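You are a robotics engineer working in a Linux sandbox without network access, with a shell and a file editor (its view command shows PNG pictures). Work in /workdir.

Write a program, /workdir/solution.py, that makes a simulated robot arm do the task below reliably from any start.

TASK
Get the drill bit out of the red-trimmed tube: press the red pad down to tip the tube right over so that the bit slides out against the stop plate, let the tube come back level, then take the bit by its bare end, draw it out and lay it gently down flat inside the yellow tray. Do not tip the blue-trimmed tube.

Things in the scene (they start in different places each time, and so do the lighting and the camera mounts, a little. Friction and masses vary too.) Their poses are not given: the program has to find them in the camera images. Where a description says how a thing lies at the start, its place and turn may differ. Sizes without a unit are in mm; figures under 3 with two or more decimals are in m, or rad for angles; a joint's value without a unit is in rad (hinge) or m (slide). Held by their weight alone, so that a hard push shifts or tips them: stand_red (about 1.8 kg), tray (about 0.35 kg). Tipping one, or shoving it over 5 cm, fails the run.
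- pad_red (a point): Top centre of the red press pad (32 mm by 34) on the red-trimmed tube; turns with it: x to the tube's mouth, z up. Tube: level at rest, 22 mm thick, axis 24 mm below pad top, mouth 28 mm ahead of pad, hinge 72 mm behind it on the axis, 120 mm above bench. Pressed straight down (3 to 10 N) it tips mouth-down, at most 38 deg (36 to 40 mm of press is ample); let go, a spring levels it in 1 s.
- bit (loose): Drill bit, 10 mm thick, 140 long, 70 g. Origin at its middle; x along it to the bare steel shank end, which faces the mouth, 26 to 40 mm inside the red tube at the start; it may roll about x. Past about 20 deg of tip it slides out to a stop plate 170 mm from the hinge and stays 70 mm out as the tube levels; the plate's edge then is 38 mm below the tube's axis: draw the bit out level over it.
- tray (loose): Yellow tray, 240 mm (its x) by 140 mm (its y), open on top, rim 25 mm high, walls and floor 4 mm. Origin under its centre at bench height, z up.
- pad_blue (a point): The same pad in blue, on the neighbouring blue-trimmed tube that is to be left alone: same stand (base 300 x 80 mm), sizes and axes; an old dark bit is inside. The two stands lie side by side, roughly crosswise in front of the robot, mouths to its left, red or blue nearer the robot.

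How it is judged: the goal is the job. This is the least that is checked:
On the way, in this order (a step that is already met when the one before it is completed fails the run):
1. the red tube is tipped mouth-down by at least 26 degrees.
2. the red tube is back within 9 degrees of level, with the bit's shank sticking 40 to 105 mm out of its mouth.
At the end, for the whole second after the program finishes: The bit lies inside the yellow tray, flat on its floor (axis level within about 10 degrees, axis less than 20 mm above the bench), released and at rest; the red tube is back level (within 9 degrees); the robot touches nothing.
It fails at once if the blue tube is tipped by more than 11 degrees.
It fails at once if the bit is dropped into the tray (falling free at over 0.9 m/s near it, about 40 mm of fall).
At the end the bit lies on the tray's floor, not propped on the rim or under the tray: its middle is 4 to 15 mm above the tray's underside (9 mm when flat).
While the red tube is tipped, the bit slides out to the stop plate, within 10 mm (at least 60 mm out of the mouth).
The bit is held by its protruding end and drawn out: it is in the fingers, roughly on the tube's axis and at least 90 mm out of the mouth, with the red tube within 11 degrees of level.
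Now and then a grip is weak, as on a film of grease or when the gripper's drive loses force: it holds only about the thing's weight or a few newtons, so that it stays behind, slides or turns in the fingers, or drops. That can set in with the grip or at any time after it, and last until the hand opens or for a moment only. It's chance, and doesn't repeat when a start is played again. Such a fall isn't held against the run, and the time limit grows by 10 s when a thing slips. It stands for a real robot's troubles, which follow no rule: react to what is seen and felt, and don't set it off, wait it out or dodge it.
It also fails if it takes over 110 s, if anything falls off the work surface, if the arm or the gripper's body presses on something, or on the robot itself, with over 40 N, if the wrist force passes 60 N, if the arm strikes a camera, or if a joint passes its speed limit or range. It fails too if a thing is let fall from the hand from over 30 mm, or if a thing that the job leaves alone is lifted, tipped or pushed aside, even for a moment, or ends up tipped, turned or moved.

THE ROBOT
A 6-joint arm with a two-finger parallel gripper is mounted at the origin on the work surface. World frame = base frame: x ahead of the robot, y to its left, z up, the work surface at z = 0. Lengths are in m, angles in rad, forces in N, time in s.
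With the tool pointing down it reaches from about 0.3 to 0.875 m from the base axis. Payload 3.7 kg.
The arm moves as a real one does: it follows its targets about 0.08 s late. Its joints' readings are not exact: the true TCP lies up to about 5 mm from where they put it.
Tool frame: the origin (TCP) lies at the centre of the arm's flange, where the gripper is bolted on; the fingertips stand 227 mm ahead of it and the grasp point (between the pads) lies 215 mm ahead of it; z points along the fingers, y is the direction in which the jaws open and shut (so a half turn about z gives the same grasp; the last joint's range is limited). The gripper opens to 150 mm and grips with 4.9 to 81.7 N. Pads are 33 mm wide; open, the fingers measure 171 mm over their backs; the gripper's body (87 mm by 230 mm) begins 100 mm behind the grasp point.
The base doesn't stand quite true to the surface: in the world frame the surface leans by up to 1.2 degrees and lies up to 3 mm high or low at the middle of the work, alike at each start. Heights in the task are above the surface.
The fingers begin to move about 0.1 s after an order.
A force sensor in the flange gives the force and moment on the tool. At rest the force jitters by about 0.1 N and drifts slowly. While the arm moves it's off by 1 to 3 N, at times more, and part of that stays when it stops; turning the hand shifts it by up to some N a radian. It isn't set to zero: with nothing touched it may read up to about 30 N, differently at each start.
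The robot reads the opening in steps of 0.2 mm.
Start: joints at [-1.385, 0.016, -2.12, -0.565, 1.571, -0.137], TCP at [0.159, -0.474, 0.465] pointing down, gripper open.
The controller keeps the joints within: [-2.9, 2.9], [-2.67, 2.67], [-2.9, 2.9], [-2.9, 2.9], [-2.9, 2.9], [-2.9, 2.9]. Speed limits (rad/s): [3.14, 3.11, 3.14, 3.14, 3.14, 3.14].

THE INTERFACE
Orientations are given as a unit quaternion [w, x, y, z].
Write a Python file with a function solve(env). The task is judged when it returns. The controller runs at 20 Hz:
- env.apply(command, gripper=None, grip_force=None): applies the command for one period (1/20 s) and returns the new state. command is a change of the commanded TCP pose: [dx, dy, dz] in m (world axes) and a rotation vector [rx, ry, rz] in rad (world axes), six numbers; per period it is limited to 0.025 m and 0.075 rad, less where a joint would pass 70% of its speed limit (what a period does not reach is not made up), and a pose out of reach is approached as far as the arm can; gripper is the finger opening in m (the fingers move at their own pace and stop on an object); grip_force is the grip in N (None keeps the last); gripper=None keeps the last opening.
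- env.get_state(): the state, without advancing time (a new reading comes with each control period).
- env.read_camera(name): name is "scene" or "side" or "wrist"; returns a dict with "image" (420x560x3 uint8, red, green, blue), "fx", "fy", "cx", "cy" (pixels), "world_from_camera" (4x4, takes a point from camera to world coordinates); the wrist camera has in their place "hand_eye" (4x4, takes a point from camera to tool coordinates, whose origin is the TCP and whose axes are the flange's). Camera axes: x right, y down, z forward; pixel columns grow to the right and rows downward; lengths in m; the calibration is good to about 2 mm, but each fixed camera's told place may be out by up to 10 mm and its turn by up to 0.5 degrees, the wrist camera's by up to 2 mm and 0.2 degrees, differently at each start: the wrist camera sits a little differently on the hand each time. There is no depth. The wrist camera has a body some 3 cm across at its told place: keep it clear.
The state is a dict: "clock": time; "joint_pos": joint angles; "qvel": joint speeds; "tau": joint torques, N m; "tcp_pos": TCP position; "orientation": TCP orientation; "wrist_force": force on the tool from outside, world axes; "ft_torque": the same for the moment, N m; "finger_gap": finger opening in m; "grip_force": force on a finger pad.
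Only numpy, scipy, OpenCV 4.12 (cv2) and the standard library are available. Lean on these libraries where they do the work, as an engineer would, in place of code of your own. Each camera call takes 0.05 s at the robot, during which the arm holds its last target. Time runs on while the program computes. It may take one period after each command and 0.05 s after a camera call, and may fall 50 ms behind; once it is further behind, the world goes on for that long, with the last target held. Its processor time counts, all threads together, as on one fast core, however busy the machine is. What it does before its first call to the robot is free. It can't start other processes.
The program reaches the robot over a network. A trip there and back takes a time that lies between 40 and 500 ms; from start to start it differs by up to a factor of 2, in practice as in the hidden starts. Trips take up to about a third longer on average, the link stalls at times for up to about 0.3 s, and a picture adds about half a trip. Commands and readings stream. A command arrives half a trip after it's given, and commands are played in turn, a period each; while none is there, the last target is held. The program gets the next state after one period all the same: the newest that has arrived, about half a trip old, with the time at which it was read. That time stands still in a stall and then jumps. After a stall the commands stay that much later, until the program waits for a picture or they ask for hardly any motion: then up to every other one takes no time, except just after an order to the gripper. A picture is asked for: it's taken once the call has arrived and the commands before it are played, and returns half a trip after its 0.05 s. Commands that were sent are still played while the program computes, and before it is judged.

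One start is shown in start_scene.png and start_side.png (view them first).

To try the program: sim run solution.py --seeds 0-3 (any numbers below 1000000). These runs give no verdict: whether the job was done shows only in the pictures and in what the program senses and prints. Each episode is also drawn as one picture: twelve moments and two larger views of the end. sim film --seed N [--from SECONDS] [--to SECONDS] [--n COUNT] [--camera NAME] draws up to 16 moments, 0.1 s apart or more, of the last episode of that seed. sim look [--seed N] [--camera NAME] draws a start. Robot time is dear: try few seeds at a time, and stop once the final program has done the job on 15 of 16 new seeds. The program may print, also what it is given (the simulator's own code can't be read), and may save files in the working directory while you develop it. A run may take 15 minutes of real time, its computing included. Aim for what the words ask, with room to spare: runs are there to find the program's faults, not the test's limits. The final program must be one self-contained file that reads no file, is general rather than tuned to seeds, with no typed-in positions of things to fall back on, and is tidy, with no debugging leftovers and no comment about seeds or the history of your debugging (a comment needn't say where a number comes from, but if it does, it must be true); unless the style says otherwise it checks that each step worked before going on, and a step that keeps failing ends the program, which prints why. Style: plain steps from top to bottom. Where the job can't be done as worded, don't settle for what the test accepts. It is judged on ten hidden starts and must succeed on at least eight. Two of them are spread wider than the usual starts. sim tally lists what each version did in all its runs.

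View /workdir/start_scene.png

View /workdir/start_side.png

```bash
cd /workdir; ls -la; sim --help; sim run --help; sim look --help; sim film --help; python3 -V; nproc
```

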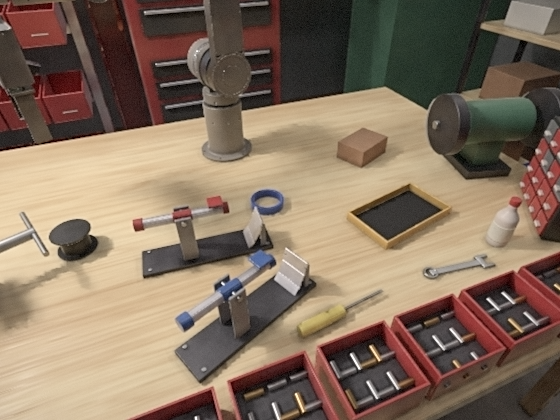

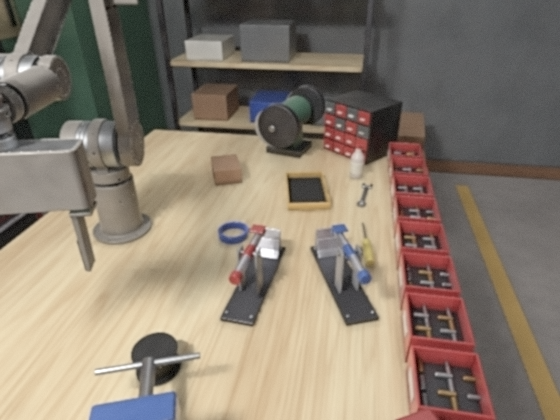

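```text
total 696
drwxr-xr-x  3 agent agent   4096 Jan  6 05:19 .
drwxr-xr-x 23 root  root    4096 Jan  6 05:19 ..
drwxr-xr-x  2 agent agent   4096 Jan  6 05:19 pics
-rw-r--r--  1 agent agent 375809 Jan  1  1970 start_scene.png
-rw-r--r--  1 agent agent 319875 Jan  1  1970 start_side.png
usage: sim [-h] {run,look,film,tally} ...

positional arguments:
  {run,look,film,tally}

options:
  -h, --help            show this help message and exit
usage: sim run [-h] [--seeds SEEDS] [--film] program

positional arguments:
  program

options:
  -h, --help     show this help message and exit
  --seeds SEEDS
  --film
usage: sim look [-h] [--seed SEED] [--camera CAMERA]

options:
  -h, --help       show this help message and exit
  --seed SEED
  --camera CAMERA
usage: sim film [-h] [--seed SEED] [--from START] [--to STOP] [--n N]
                [--camera CAMERA]

options:
  -h, --help       show this help message and exit
  --seed SEED
  --from START
  --to STOP
  --n N
  --camera CAMERA
Python 3.13.15
4
```

```bash
cd /workdir; for s in 1 2 3; do sim look --seed $s; done; sim look --seed 1 --camera wrist; ls pics; sim tally; python3 -c "import cv2,scipy,matplotlib;print(cv2.__version__)"
```

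```text
picture: /workdir/pics/look_1.png
picture: /workdir/pics/look_2.png
picture: /workdir/pics/look_3.png
picture: /workdir/pics/look_4.png
look_1.png
look_2.png
look_3.png
look_4.png
no runs yet
Traceback (most recent call last):
  File "<string>", line 1, in <module>
    import cv2,scipy,matplotlib;print(cv2.__version__)
    ^^^^^^^^^^^^^^^^^^^^^^^^^^^
ModuleNotFoundError: No module named 'matplotlib'
```

View /workdir/pics/look_1.png

View /workdir/pics/look_2.png

View /workdir/pics/look_3.png

View /workdir/pics/look_4.png

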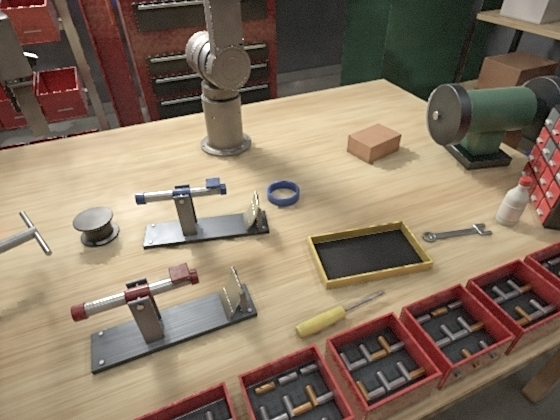

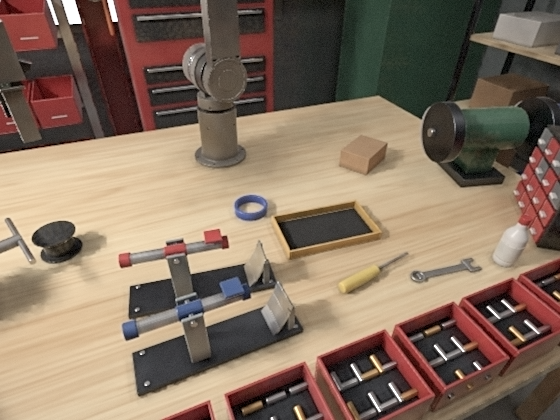

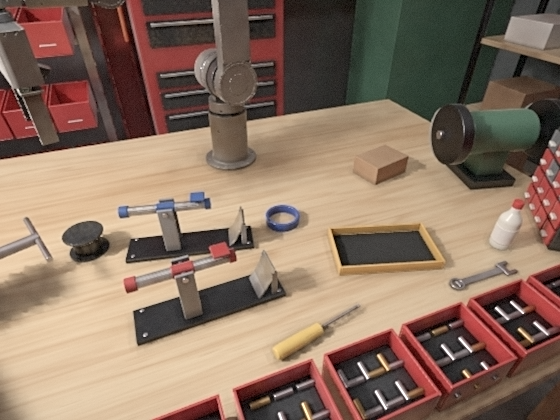

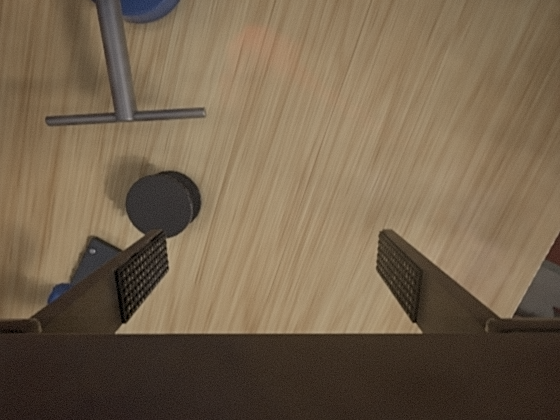

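```bash
cd /workdir; mkdir -p dev; cat > dev/p0.py <<'E'
import numpy as np, cv2, pickle
np.set_printoptions(precision=4,suppress=True)
def solve(env):
    s=env.get_state(); print(s)
    for n in ("scene","side","wrist"):
        c=env.read_camera(n); print(n,{k:v for k,v in c.items() if k!='image'}, env.get_state()['clock'])
    for i in range(20):
        s=env.apply([0,0,0.005 if i<6 else 0,0,0,0],gripper=0.0); print(s['clock'],s['tcp_pos'],s['finger_gap'],s['wrist_force'])
E
sim run dev/p0.py --seeds 1
```

```text
seed 1: ran (4.63 s)
  peaks (forces smoothed over 0.04 s; joint_speed as a share of its limit): {'wrist_N': 1.25, 'joint_speed': 0.11}
  printed:
    {'clock': 0.0, 'joint_pos': array([-1.3848,  0.0164, -2.1196, -0.5643,  1.5708, -0.1368]), 'qvel': array([-0.0003,  0.0004, -0.0015,  0.0001,  0.0023,  0.0019]), 'tau': array([ -0.1454, -16.9761,  18.3817,  -4.8143,   0.009 ,   0.0256]), 'tcp_pos': array([ 0.1586, -0.4742,  0.4651]), 'orientation': array([-0.0003,  0.8115, -0.5843, -0.0003]), 'wrist_force': array([ 0.4419, -4.4288, -1.8   ]), 'ft_torque': array([0.0215, 0.0076, 0.0107]), 'grip_force': 0.0, 'finger_gap': 0.149919}
    scene {'fx': 361.0432178549789, 'fy': 361.0432178549789, 'cx': 282.05634303744705, 'cy': 211.13687034256296, 'world_from_camera': array([[ 0.394 ,  0.5854, -0.7086,  1.085 ],
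           [ 0.9191, -0.2499,  0.3046, -0.2578],
           [ 0.0013, -0.7713, -0.6365,  0.599 ],
           [ 0.    ,  0.    ,  0.    ,  1.    ]])} 0.4583
    side {'fx': 413.5233262153776, 'fy': 413.5233262153776, 'cx': 286.18429590056843, 'cy': 213.33962313348377, 'world_from_camera': array([[ 0.9832,  0.0886, -0.1594,  0.6694],
           [ 0.1824, -0.4868,  0.8542, -0.9904],
           [-0.0019, -0.869 , -0.4948,  0.6861],
           [ 0.    ,  0.    ,  0.    ,  1.    ]])} 1.2083
    wrist {'fx': 305.1351156807765, 'fy': 305.1351156807765, 'cx': 280.49048724151004, 'cy': 210.85047327158384, 'hand_eye': array([[ 0.0002, -0.9678, -0.2519,  0.0819],
           [ 1.    ,  0.0004, -0.0008,  0.0053],
           [ 0.0009, -0.2519,  0.9678,  0.0194],
           [ 0.    ,  0.    ,  0.    ,  1.    ]])} 1.825
    1.9417 [ 0.1586 -0.4742  0.4651] 0.149919 [ 0.5416 -4.459  -1.7252]
    1.9917 [ 0.1586 -0.4742  0.4651] 0.149919 [ 0.382  -4.297  -1.8376]
    2.0333 [ 0.1586 -0.4742  0.4651] 0.149919 [ 0.5307 -4.3989 -1.7166]
    2.0333 [ 0.1586 -0.4742  0.4651] 0.149919 [ 0.5307 -4.3989 -1.7166]
    2.0333 [ 0.1586 -0.4742  0.4651] 0.149919 [ 0.5307 -4.3989 -1.7166]
    2.05 [ 0.1586 -0.4742  0.4651] 0.149919 [ 0.4818 -4.2093 -1.5911]
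    2.1 [ 0.1586 -0.4742  0.4651] 0.149919 [ 0.4785 -4.3696 -1.3139]
    2.15 [ 0.1586 -0.4742  0.4651] 0.149919 [ 0.3122 -4.4117 -1.7621]
    2.2 [ 0.1586 -0.4742  0.4651] 0.149919 [ 0.4141 -4.4979 -1.6886]
    2.3917 [ 0.1586 -0.4742  0.4651] 0.149919 [ 0.3219 -4.4252 -1.848 ]
    2.4083 [ 0.1586 -0.4742  0.4651] 0.149919 [ 0.4284 -4.5372 -2.0736]
    2.4583 [ 0.1586 -0.4743  0.4661] 0.149919 [ 0.1312 -4.3586 -3.4894]
    2.5083 [ 0.1587 -0.4743  0.4695] 0.147087 [-0.1198 -3.1289 -3.3325]
    2.5583 [ 0.1587 -0.4745  0.4752] 0.14036099999999999 [ 0.7732 -3.3369 -2.7364]
    2.6417 [ 0.1587 -0.4746  0.4851] 0.126555 [ 0.9106 -3.8183 -1.4113]
    2.6917 [ 0.1587 -0.4745  0.4904] 0.117882 [ 0.6723 -4.019  -1.7469]
    2.7417 [ 0.1587 -0.4745  0.495 ] 0.10903199999999999 [ 0.2769 -4.3565 -0.8199]
    2.7667 [ 0.1587 -0.4745  0.4965] 0.10460699999999999 [ 0.2985 -4.0919 -0.5063]
    2.7667 [ 0.1587 -0.4745  0.4965] 0.10460699999999999 [ 0.2985 -4.0919 -0.5063]
    2.7917 [ 0.1587 -0.4745  0.4973] 0.100182 [ 0.4193 -3.8006 -0.8625]
seed 1 drawn, picture: /workdir/pics/film_1_1.png
1 run
```

```bash
cd /workdir; for s in 4 5 6 7 8 9 10 11 12 13 14 15; do sim look --seed $s >/dev/null; done; cat > dev/m.py <<'E'
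import cv2,numpy as np
ims=[cv2.imread(f'pics/look_{i}.png') for i in range(5,17)]
cv2.imwrite('dev/m.png',np.vstack([np.hstack([im[120:] for im in ims[i:i+3]]) for i in range(0,12,3)]))
T=np.array([[ 0.394 ,  0.5854, -0.7086,  1.085 ],[ 0.9191, -0.2499,  0.3046, -0.2578],[ 0.0013, -0.7713, -0.6365,  0.599 ]])
for n,u,v,z in [('red',182,272,.144),('redend',80,312,.12),('blue',212,182,.144),('tray',370,255,.01),('screw',322,320,0.01),('ring',283,193,0.01),('box',375,145,0.02),('bins',400,320,0.05),('bins',240,375,0.05),('grinder',470,165,0)]:
    d=T[:,:3]@[(u-282)/361,(v-211)/361,1]; print(n,T[:,3]+d*(z-T[2,3])/d[2])
E
python3 dev/m.py
```

View /workdir/dev/m.png

```text
red [ 0.65868535 -0.25318898  0.144     ]
redend [ 0.65526753 -0.41480786  0.12      ]
blue [ 0.42637601 -0.14186655  0.144     ]
tray [0.64844393 0.14405682 0.01      ]
screw [ 0.75420248 -0.03352399  0.01      ]
ring [0.3594363  0.05697612 0.01      ]
box [0.24994664 0.4286771  0.02      ]
bins [0.83035218 0.07677756 0.05      ]
bins [ 0.81329666 -0.2110006   0.05      ]
grinder [0.44090591 0.65048005 0.        ]
```

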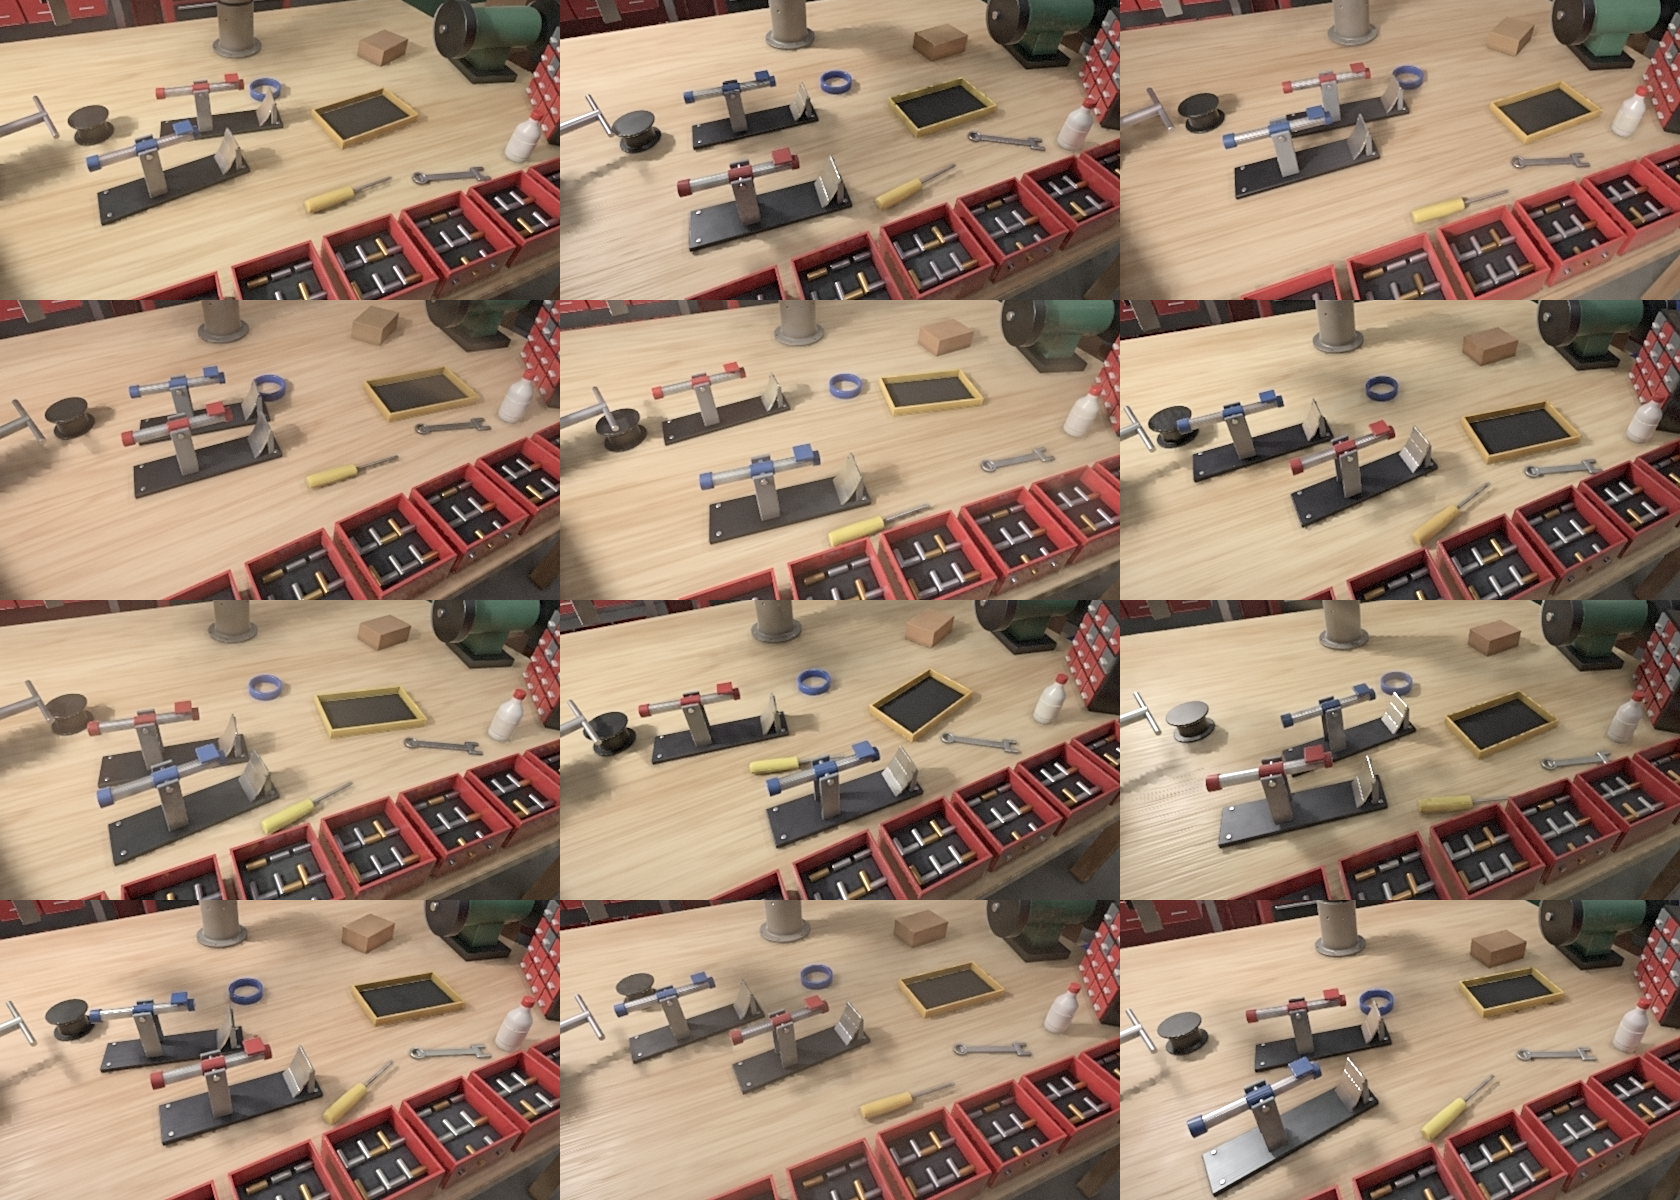

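```bash
cd /workdir; cat > dev/p1.py <<'E'
import numpy as np, cv2, pickle, time
from scipy.spatial.transform import Rotation as Rot
np.set_printoptions(precision=4,suppress=True)
def down(yaw): return Rot.from_euler('z',yaw)*Rot.from_euler('x',np.pi)
def rot(s): return Rot.from_quat(np.roll(s['orientation'],-1))
class Arm:
    def __init__(s,env):
        s.env=env; s.st=env.get_state(); s.p=s.st['tcp_pos'].copy(); s.R=rot(s.st); s.log=[]
    def step(s,p,R,**k):
        s.st=s.env.apply(np.r_[p-s.p,(R*s.R.inv()).as_rotvec()],**k); s.p=np.array(p); s.R=R; s.log.append((s.p,s.st))
    def move(s,p,R,v=0.3,w=0.8):
        p0,R0=s.p,s.R; p=np.array(p); rv=(R*R0.inv()).as_rotvec(); d=np.linalg.norm(p-p0)
        T=max(1.57*d/v,1.57*np.linalg.norm(rv)/w,np.sqrt(5*d/1.0),0.2); n=int(np.ceil(T*20))
        for i in range(1,n+1):
            a=.5-.5*np.cos(np.pi*i/n); s.step(p0+a*(p-p0),Rot.from_rotvec(a*rv)*R0)
    def hold(s,t):
        for i in range(int(t*20)): s.step(s.p,s.R)
    def look(s):
        s.hold(0.3); c=s.env.read_camera('wrist'); s.st=s.env.get_state(); c['st']=s.st
        print(s.st['clock'],s.st['tcp_pos']-s.p,(rot(s.st)*s.R.inv()).as_rotvec(),s.st['joint_pos'],s.st['qvel'],s.st['wrist_force']); return c
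def solve(env):
    a=Arm(env); out=[]
    R=down(-np.pi/2)
    for p in ([.55,-.2,.56],[.55,.2,.5],[.55,-.2,.42]):
        a.move(p,R); out.append(a.look())
    a.hold(.5); print(a.st['tcp_pos']-a.p)
    pickle.dump((out,a.log),open(f"dev/d1_{out[0]['fx']:.2f}.pk",'wb'))
E
sim run dev/p1.py --seeds 7,9,15 || sim run dev/p1.py --seeds 7-9; ls dev
```

```text
seed 7: ran (12.42 s)
  peaks (forces smoothed over 0.04 s; joint_speed as a share of its limit): {'wrist_N': 2.96, 'joint_speed': 0.25}
  printed:
    3.3583 [-0.0002 -0.0001  0.0002] [-0.001   0.0004 -0.0004] [-0.4658  0.1226 -1.6861 -0.2381  1.5697  1.1054] [ 0.0004  0.0008  0.0025  0.0008 -0.0009  0.0014] [ 1.0167 -4.7163  0.1231]
    6.725 [-0.     -0.0002  0.0005] [-0.0009 -0.0001 -0.0005] [ 0.2317  0.1703 -1.8225 -0.4219  1.5699  1.8029] [-0.0002 -0.0004  0.0013  0.0007  0.0003 -0.0009] [ 1.4117 -4.338   1.1411]
    10.0333 [0.     0.0002 0.0003] [-0.0009  0.0001  0.0003] [-0.4651  0.2765 -1.9696 -0.6757  1.57    1.1053] [-0.0031  0.0001 -0.      0.0011 -0.0012  0.0011] [ 1.0917 -3.9055  0.8587]
    [0.     0.0002 0.0004]
seed 9: ran (12.23 s)
  peaks (forces smoothed over 0.04 s; joint_speed as a share of its limit): {'wrist_N': 1.96, 'joint_speed': 0.26}
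  printed:
    3.3333 [-0.0002  0.0001  0.0004] [-0.001   0.0001 -0.0001] [-0.4655  0.1226 -1.6859 -0.2381  1.5699  1.1054] [-0.0004 -0.0007  0.0022  0.0005 -0.0002  0.0007] [-2.4513 -1.69   -3.2543]
    6.675 [-0.      0.      0.0003] [-0.001   0.0001 -0.    ] [ 0.2321  0.1706 -1.8225 -0.422   1.5699  1.8029] [-0.0004 -0.0007  0.0004 -0.001  -0.0006  0.0007] [-2.3162 -2.6361 -3.5634]
    9.95 [-0.      0.0002  0.0004] [-0.0009 -0.      0.0003] [-0.4652  0.2765 -1.9695 -0.6757  1.57    1.1053] [-0.0012  0.0004  0.0024  0.     -0.0002 -0.0011] [-2.1729 -2.2684 -3.2232]
    [0.     0.0002 0.0004]
seed 15: ran (12.7 s)
  peaks (forces smoothed over 0.04 s; joint_speed as a share of its limit): {'wrist_N': 2.34, 'joint_speed': 0.26}
  printed:
    3.3917 [-0.0002  0.0001  0.0003] [-0.0009  0.0003 -0.0001] [-0.4655  0.1227 -1.686  -0.2381  1.5699  1.1054] [-0.0007  0.0012  0.0026 -0.0008  0.0001 -0.0013] [-0.7296 -1.4252  2.009 ]
    6.8583 [-0.     -0.      0.0004] [-0.001  -0.0001 -0.0001] [ 0.232   0.1704 -1.8225 -0.4219  1.5698  1.8029] [ 0.0002  0.      0.0002 -0.0019 -0.0007  0.0002] [-0.3769 -1.0853  2.033 ]
    10.1917 [0.     0.0003 0.0004] [-0.0009 -0.      0.0004] [-0.4651  0.2764 -1.9696 -0.6757  1.57    1.1053] [-0.0025  0.0002  0.0018 -0.0015 -0.0018  0.0007] [-1.0207 -0.545   2.1791]
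    [0.     0.     0.0004]
seed 7 drawn, picture: /workdir/pics/film_4_7.png
seed 9 drawn, picture: /workdir/pics/film_4_9.png
seed 15 drawn, picture: /workdir/pics/film_4_15.png
3 run
d1_305.14.pk
m.png
m.py
p0.py
p1.py
```

```bash
cd /workdir; python3 -c "
import pickle,cv2,numpy as np
np.set_printoptions(precision=4,suppress=True)
o,l=pickle.load(open('dev/d1_305.14.pk','rb'))
cv2.imwrite('dev/m.png',np.hstack([c['image'][...,::-1] for c in o]))
cv2.imwrite('dev/m2.png',cv2.resize(o[2]['image'][...,::-1],None,fx=2.5,fy=2.5,interpolation=cv2.INTER_CUBIC))
print(o[0]['hand_eye'])
for p,s in l[60:125:2]: print(s['clock'],p,s['tcp_pos'],s['wrist_force'])
"
```

View /workdir/dev/m.png

View /workdir/dev/m2.png

```text
[[ 0.0002 -0.9678 -0.2519  0.0819]
 [ 1.      0.0004 -0.0008  0.0053]
 [ 0.0009 -0.2519  0.9678  0.0194]
 [ 0.      0.      0.      1.    ]]
3.625 [ 0.55   -0.1915  0.5587] [ 0.5498 -0.2001  0.5605] [ 1.0661 -4.7897  0.212 ]
3.6333 [ 0.55   -0.1811  0.5572] [ 0.5498 -0.2001  0.5605] [ 1.0834 -4.731   0.1322]
3.7 [ 0.55   -0.1668  0.555 ] [ 0.5499 -0.2001  0.5604] [ 0.7354 -4.9724 -0.0655]
3.8 [ 0.55   -0.149   0.5523] [ 0.55   -0.2     0.5603] [ 1.054  -5.0561 -0.2329]
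3.9917 [ 0.55   -0.1279  0.5492] [ 0.55   -0.2     0.5603] [ 1.1501 -4.8122 -0.0723]
4.1333 [ 0.55   -0.1042  0.5456] [ 0.5502 -0.1994  0.5603] [ 0.5249 -5.6056  0.2088]
4.2333 [ 0.55   -0.0782  0.5417] [ 0.5506 -0.1956  0.5589] [ 1.1172 -5.7337  0.4024]
4.3083 [ 0.55   -0.0506  0.5376] [ 0.5505 -0.1896  0.5578] [ 1.2704 -5.5689  0.9817]
4.4 [ 0.55   -0.0219  0.5333] [ 0.5503 -0.1791  0.5564] [ 1.5912 -5.7059  0.2278]
4.5 [0.55   0.0073 0.5289] [ 0.5502 -0.1639  0.5546] [ 0.8539 -4.9278  0.3651]
4.6 [0.55   0.0363 0.5246] [ 0.55   -0.1453  0.5521] [ 1.1846 -5.0093  0.449 ]
4.7 [0.55   0.0646 0.5203] [ 0.55   -0.1238  0.5489] [ 1.2593 -5.5588  1.4374]
4.8333 [0.55   0.0914 0.5163] [ 0.5499 -0.0911  0.5441] [ 0.8195 -4.7328  0.8871]
4.9333 [0.55   0.1164 0.5125] [ 0.5498 -0.0643  0.5401] [ 0.0414 -5.919   0.4787]
4.9917 [0.55   0.1388 0.5092] [ 0.5498 -0.0479  0.5376] [ 1.3175 -4.5265  1.3069]
5.0667 [0.55   0.1583 0.5063] [ 0.5497 -0.0264  0.5344] [ 0.4357 -4.2774  0.3032]
5.1667 [0.55   0.1744 0.5038] [0.5493 0.0028 0.5308] [ 1.3315 -5.7045 -0.7747]
5.3 [0.55   0.1868 0.502 ] [0.549  0.0415 0.5257] [ 0.6532 -5.6059 -0.1339]
5.4 [0.55   0.1952 0.5007] [0.5489 0.0693 0.5214] [ 1.8634 -2.4808 -0.3176]
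5.5417 [0.55   0.1995 0.5001] [0.5489 0.094  0.517 ] [ 0.8113 -5.3334  0.3373]
5.6417 [0.55 0.2  0.5 ] [0.5488 0.1178 0.5131] [ 2.1465 -4.3619 -0.2245]
5.675 [0.55 0.2  0.5 ] [0.5488 0.1256 0.5118] [ 1.7106 -5.0215  0.1558]
5.7583 [0.55 0.2  0.5 ] [0.5488 0.1439 0.509 ] [ 0.9572 -3.9808  0.5996]
6.775 [0.55   0.1995 0.4999] [0.55   0.1998 0.5005] [ 1.1022 -4.6179  0.9839]
6.85 [0.55   0.1952 0.499 ] [0.55   0.1998 0.5004] [ 1.3169 -4.5964  0.9876]
6.95 [0.55   0.1868 0.4974] [0.55   0.1999 0.5003] [ 1.1036 -4.632   1.0759]
7.0333 [0.55   0.1744 0.4949] [0.55   0.2    0.5003] [ 0.9161 -4.5285  1.2023]
7.1333 [0.55   0.1583 0.4917] [0.55   0.2    0.5003] [ 1.4091 -4.8047  1.0795]
7.2333 [0.55   0.1388 0.4878] [0.55   0.2    0.5003] [ 1.0712 -4.5856  1.0633]
7.375 [0.55   0.1164 0.4833] [0.5502 0.1991 0.5002] [ 0.9774 -3.6948  1.6871]
7.475 [0.55   0.0914 0.4783] [0.5504 0.1939 0.4985] [ 1.3456 -3.1469  0.309 ]
7.55 [0.55   0.0646 0.4729] [0.5503 0.1867 0.4969] [ 1.1391 -4.2056  0.661 ]
7.65 [0.55   0.0363 0.4673] [0.5501 0.1735 0.4945] [ 2.176  -3.2179 -0.0754]
```

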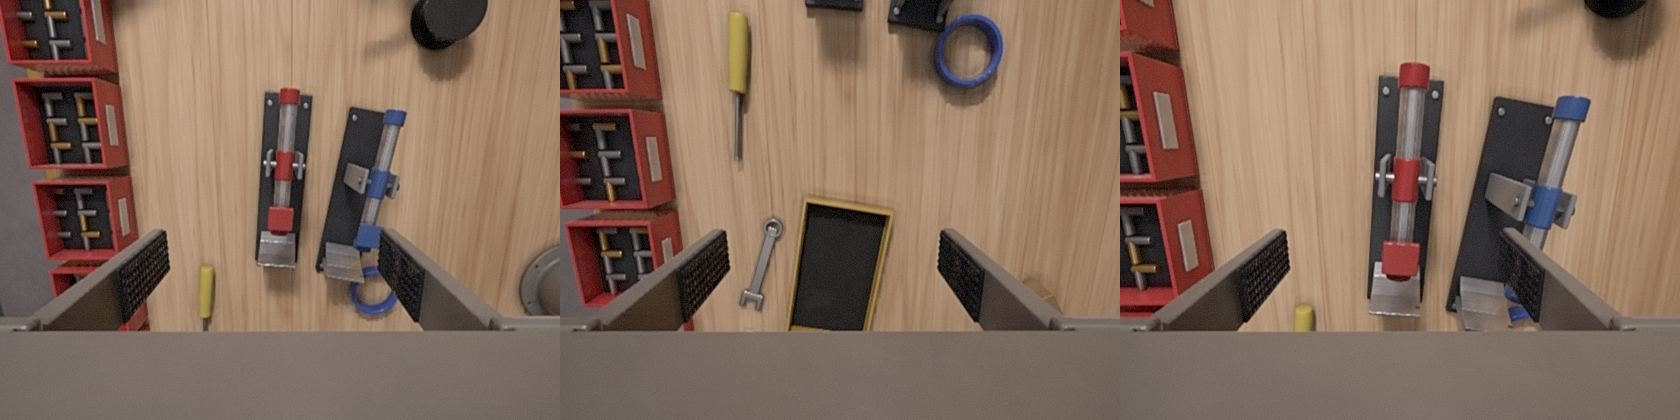

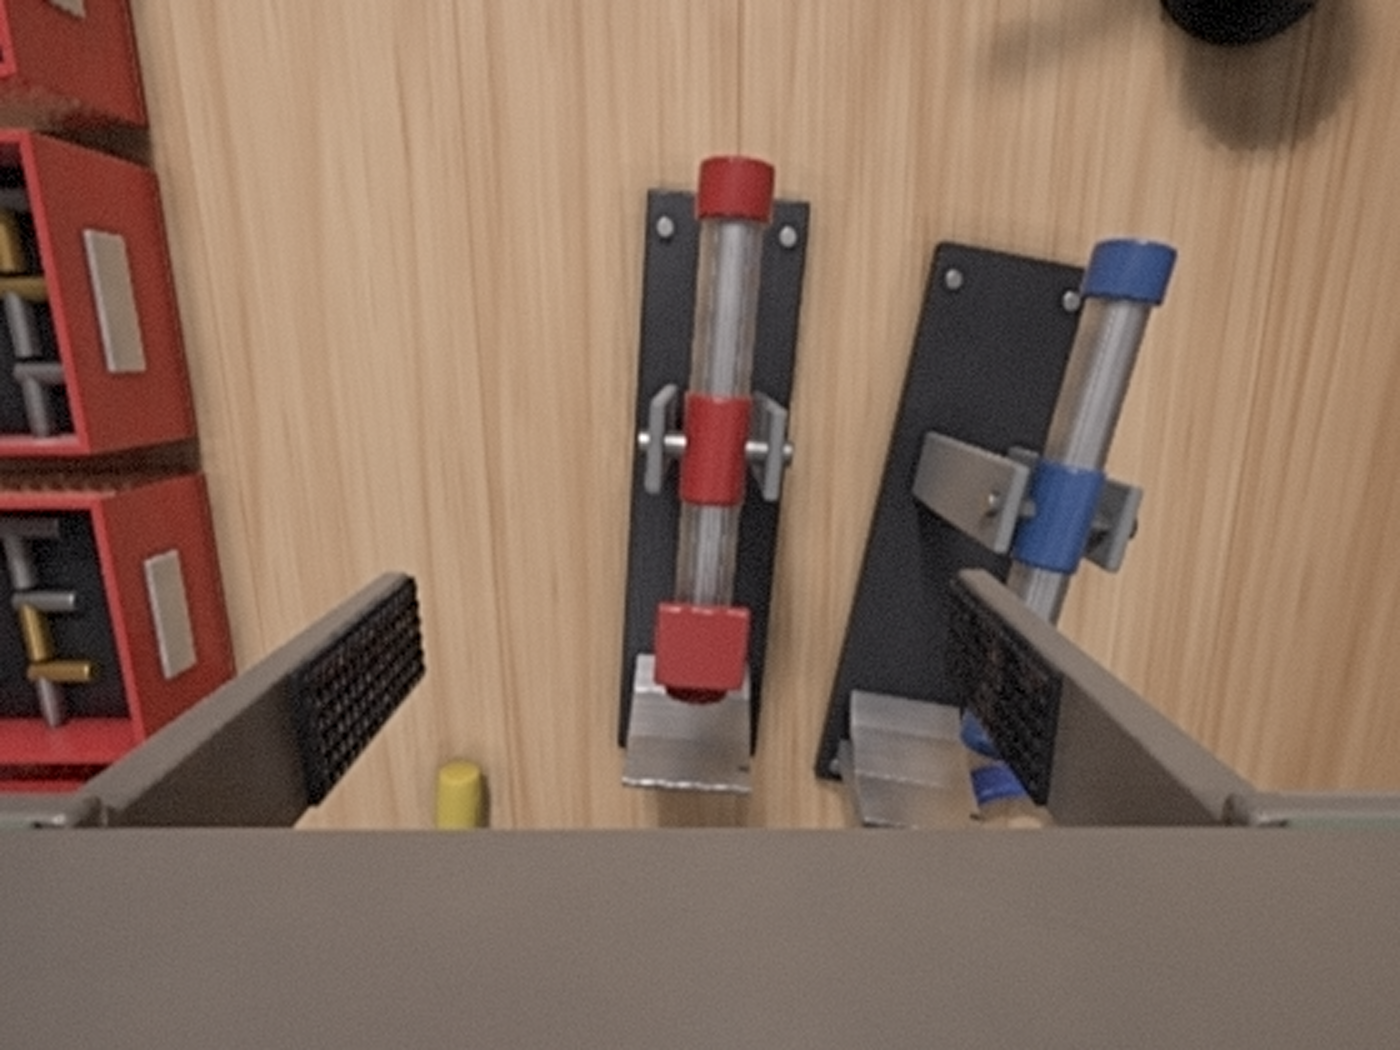

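```bash
cd /workdir; cat > dev/lib.py <<'E'
import numpy as np, cv2, pickle, time, itertools
from scipy.spatial.transform import Rotation as Rot
np.set_printoptions(precision=4,suppress=True,linewidth=160)
def down(yaw): return Rot.from_euler('z',yaw)*Rot.from_euler('x',np.pi)
def rot(s): return Rot.from_quat(np.roll(s['orientation'],-1))
def pose(c):
    if 'world_from_camera' in c: return c['world_from_camera']
    T=np.eye(4); T[:3,:3]=rot(c['st']).as_matrix(); T[:3,3]=c['st']['tcp_pos']; return T@c['hand_eye']
def back(c,uv,z):
    T=pose(c); uv=np.atleast_2d(uv).astype(float)
    d=np.c_[(uv[:,0]-c['cx'])/c['fx'],(uv[:,1]-c['cy'])/c['fy'],np.ones(len(uv))]@T[:3,:3].T
    return T[:3,3]+d*((z-T[2,3])/d[:,2])[:,None]
def redmask(im):
    r,g,b=cv2.GaussianBlur(im.astype(np.float32),(0,0),0.7).transpose(2,0,1)
    return (((r-2*g+b)/(r+g+b+20)>0.15)&(r>1.25*b)).astype(np.uint8)
def blobs(c,z):
    n,lab,st,ce=cv2.connectedComponentsWithStats(redmask(c['image'])); out=[]
    for i in range(1,n):
        if st[i,4]<15: continue
        q=back(c,[ce[i],ce[i]+[1,0],ce[i]+[0,1]],z); A=np.linalg.norm(np.cross(q[1]-q[0],q[2]-q[0]))*st[i,4]
        if 2e-4<A<25e-4: out.append((q[0],A,ce[i]))
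    return out
def tube(c,z=.128):
    best=None
    for a,h,p in itertools.permutations(blobs(c,z),3):
        e=p[0]-a[0]; L=np.linalg.norm(e); e/=L; s=(h[0]-a[0])@e
        err=abs(L-.175)+abs(s-.097)+2*np.linalg.norm(h[0]-a[0]-s*e)
        if best is None or err<best[0]: best=(err,h[0],e,L,s,a[1],h[1],p[1])
    return best
class Arm:
    def __init__(s,env):
        s.env=env; s.st=env.get_state(); s.p=s.st['tcp_pos'].copy(); s.R=rot(s.st); s.log=[]; s.pics={}
    def step(s,p,R,**k):
        s.st=s.env.apply(np.r_[p-s.p,(R*s.R.inv()).as_rotvec()],**k); s.p=np.array(p); s.R=R; s.log.append((s.p,s.st))
    def move(s,p,R=None,v=0.3,w=0.8):
        R=R or s.R
        p0,R0=s.p,s.R; p=np.array(p); rv=(R*R0.inv()).as_rotvec(); d=np.linalg.norm(p-p0)
        T=max(1.57*d/v,1.57*np.linalg.norm(rv)/w,np.sqrt(5*d/1.0),0.2); n=int(np.ceil(T*20))
        for i in range(1,n+1):
            a=.5-.5*np.cos(np.pi*i/n); s.step(p0+a*(p-p0),Rot.from_rotvec(a*rv)*R0)
    def hold(s,t,**k):
        for i in range(int(t*20)): s.step(s.p,s.R,**k); k={}
    def look(s,name,cam='wrist'):
        s.hold(0.3); c=s.env.read_camera(cam); s.st=s.env.get_state(); c['st']=s.st; s.pics[name]=c
        print(name,s.st['clock'],s.st['tcp_pos'],s.st['tcp_pos']-s.p,s.st['wrist_force'],s.st['finger_gap']); return c
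E
python3 -c "
import sys;sys.path.insert(0,'dev')
from lib import *
o,l=pickle.load(open('dev/d1_305.14.pk','rb'))
for c in o: print(tube(c)); print(blobs(c,.128))
"
cat > dev/b2.py <<'E'
def solve(env):
    a=Arm(env); Z=np.array([0,0,1.])
    try:
        a.look('scene','scene')
        a.move([.55,-.2,.56],down(-np.pi/2)); t=tube(a.look('over')); print(t)
        h,e=t[1],t[2]; R=down(np.arctan2(-e[1],-e[0])); n=np.cross(Z,e)
        a.move([*(h+.066*e)[:2],.45],R); t=tube(a.look('close')); print(t)
        h,e=t[1].copy(),t[2]; R=down(np.arctan2(-e[1],-e[0])); n=np.cross(Z,e); h[2]=0
        a.move(h+.066*e+.08*n+.45*Z,R); print(tube(a.look('l')))
        a.move(h+.066*e-.08*n+.45*Z,R); print(tube(a.look('r')))
        a.hold(.05,gripper=0.0,grip_force=20); a.move(h+.066*e+.39*Z); a.look('above')
        a.move(h+.066*e+(.371-.034)*Z,v=.03); a.hold(.5); a.look('pressed'); a.look('pressed_s','scene')
        a.move(h+.066*e+.39*Z,v=.05); a.hold(.05,gripper=.06)
        a.move(h+.145*e+.42*Z); a.look('bit')
        a.move(h+.2*e+.40*Z); a.look('bit2')
        a.move(h+.2*e+.07*n+.40*Z); a.look('bit3'); a.look('bit_s','scene')
        a.move(h+.145*e+.39*Z); a.move(h+.145*e+.335*Z,v=.1); a.look('at')
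        a.hold(1.0,gripper=0,grip_force=30); a.look('held')
        a.move(h+.235*e+.335*Z,v=.06); a.look('out')
        a.move(h+.235*e+.42*Z,v=.1); a.look('up')
        a.move([.55,.28,.5],down(-np.pi/2)); a.look('tray')
    finally:
        pickle.dump((a.pics,a.log),open(f"dev/d2_{abs(a.log[0][1]['wrist_force'][0])*1000:.0f}.pk",'wb'))
E
cat dev/lib.py dev/b2.py > dev/p2.py
```

```text
(np.float64(0.02207454312863262), array([ 0.5407, -0.2379,  0.128 ]), array([ 0.0651,  0.9979, -0.    ]), np.float64(0.16405843241078766), np.float64(0.08818542610015562), np.float64(0.00044959427697816365), np.float64(0.0010233112419767083), np.float64(0.0015236101375871252))
[(array([ 0.5338, -0.3258,  0.128 ]), np.float64(0.00044959427697816365), array([288.9796,  96.2415])), (array([ 0.5407, -0.2379,  0.128 ]), np.float64(0.0010233112419767083), array([283.4109, 165.612 ])), (array([ 0.5444, -0.1621,  0.128 ]), np.float64(0.0015236101375871252), array([280.6052, 219.692 ])), (array([0.7694, 0.0017, 0.128 ]), np.float64(0.0010502549868583958), array([134.9067, 321.6062]))]
None
[]
(np.float64(0.02205835653912784), array([ 0.5407, -0.2396,  0.128 ]), array([0.0671, 0.9977, 0.    ]), np.float64(0.1643464816024184), np.float64(0.08752526315781547), np.float64(0.000436406759550465), np.float64(0.0009646034455989491), np.float64(0.0013973654692265058))
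[(array([ 0.5339, -0.3269,  0.128 ]), np.float64(0.000436406759550465), array([293.8234,  75.3766])), (array([ 0.5407, -0.2396,  0.128 ]), np.float64(0.0009646034455989491), array([285.1153, 179.9432])), (array([ 0.5449, -0.1629,  0.128 ]), np.float64(0.0013973654692265058), array([280.4172, 259.0007]))]
```

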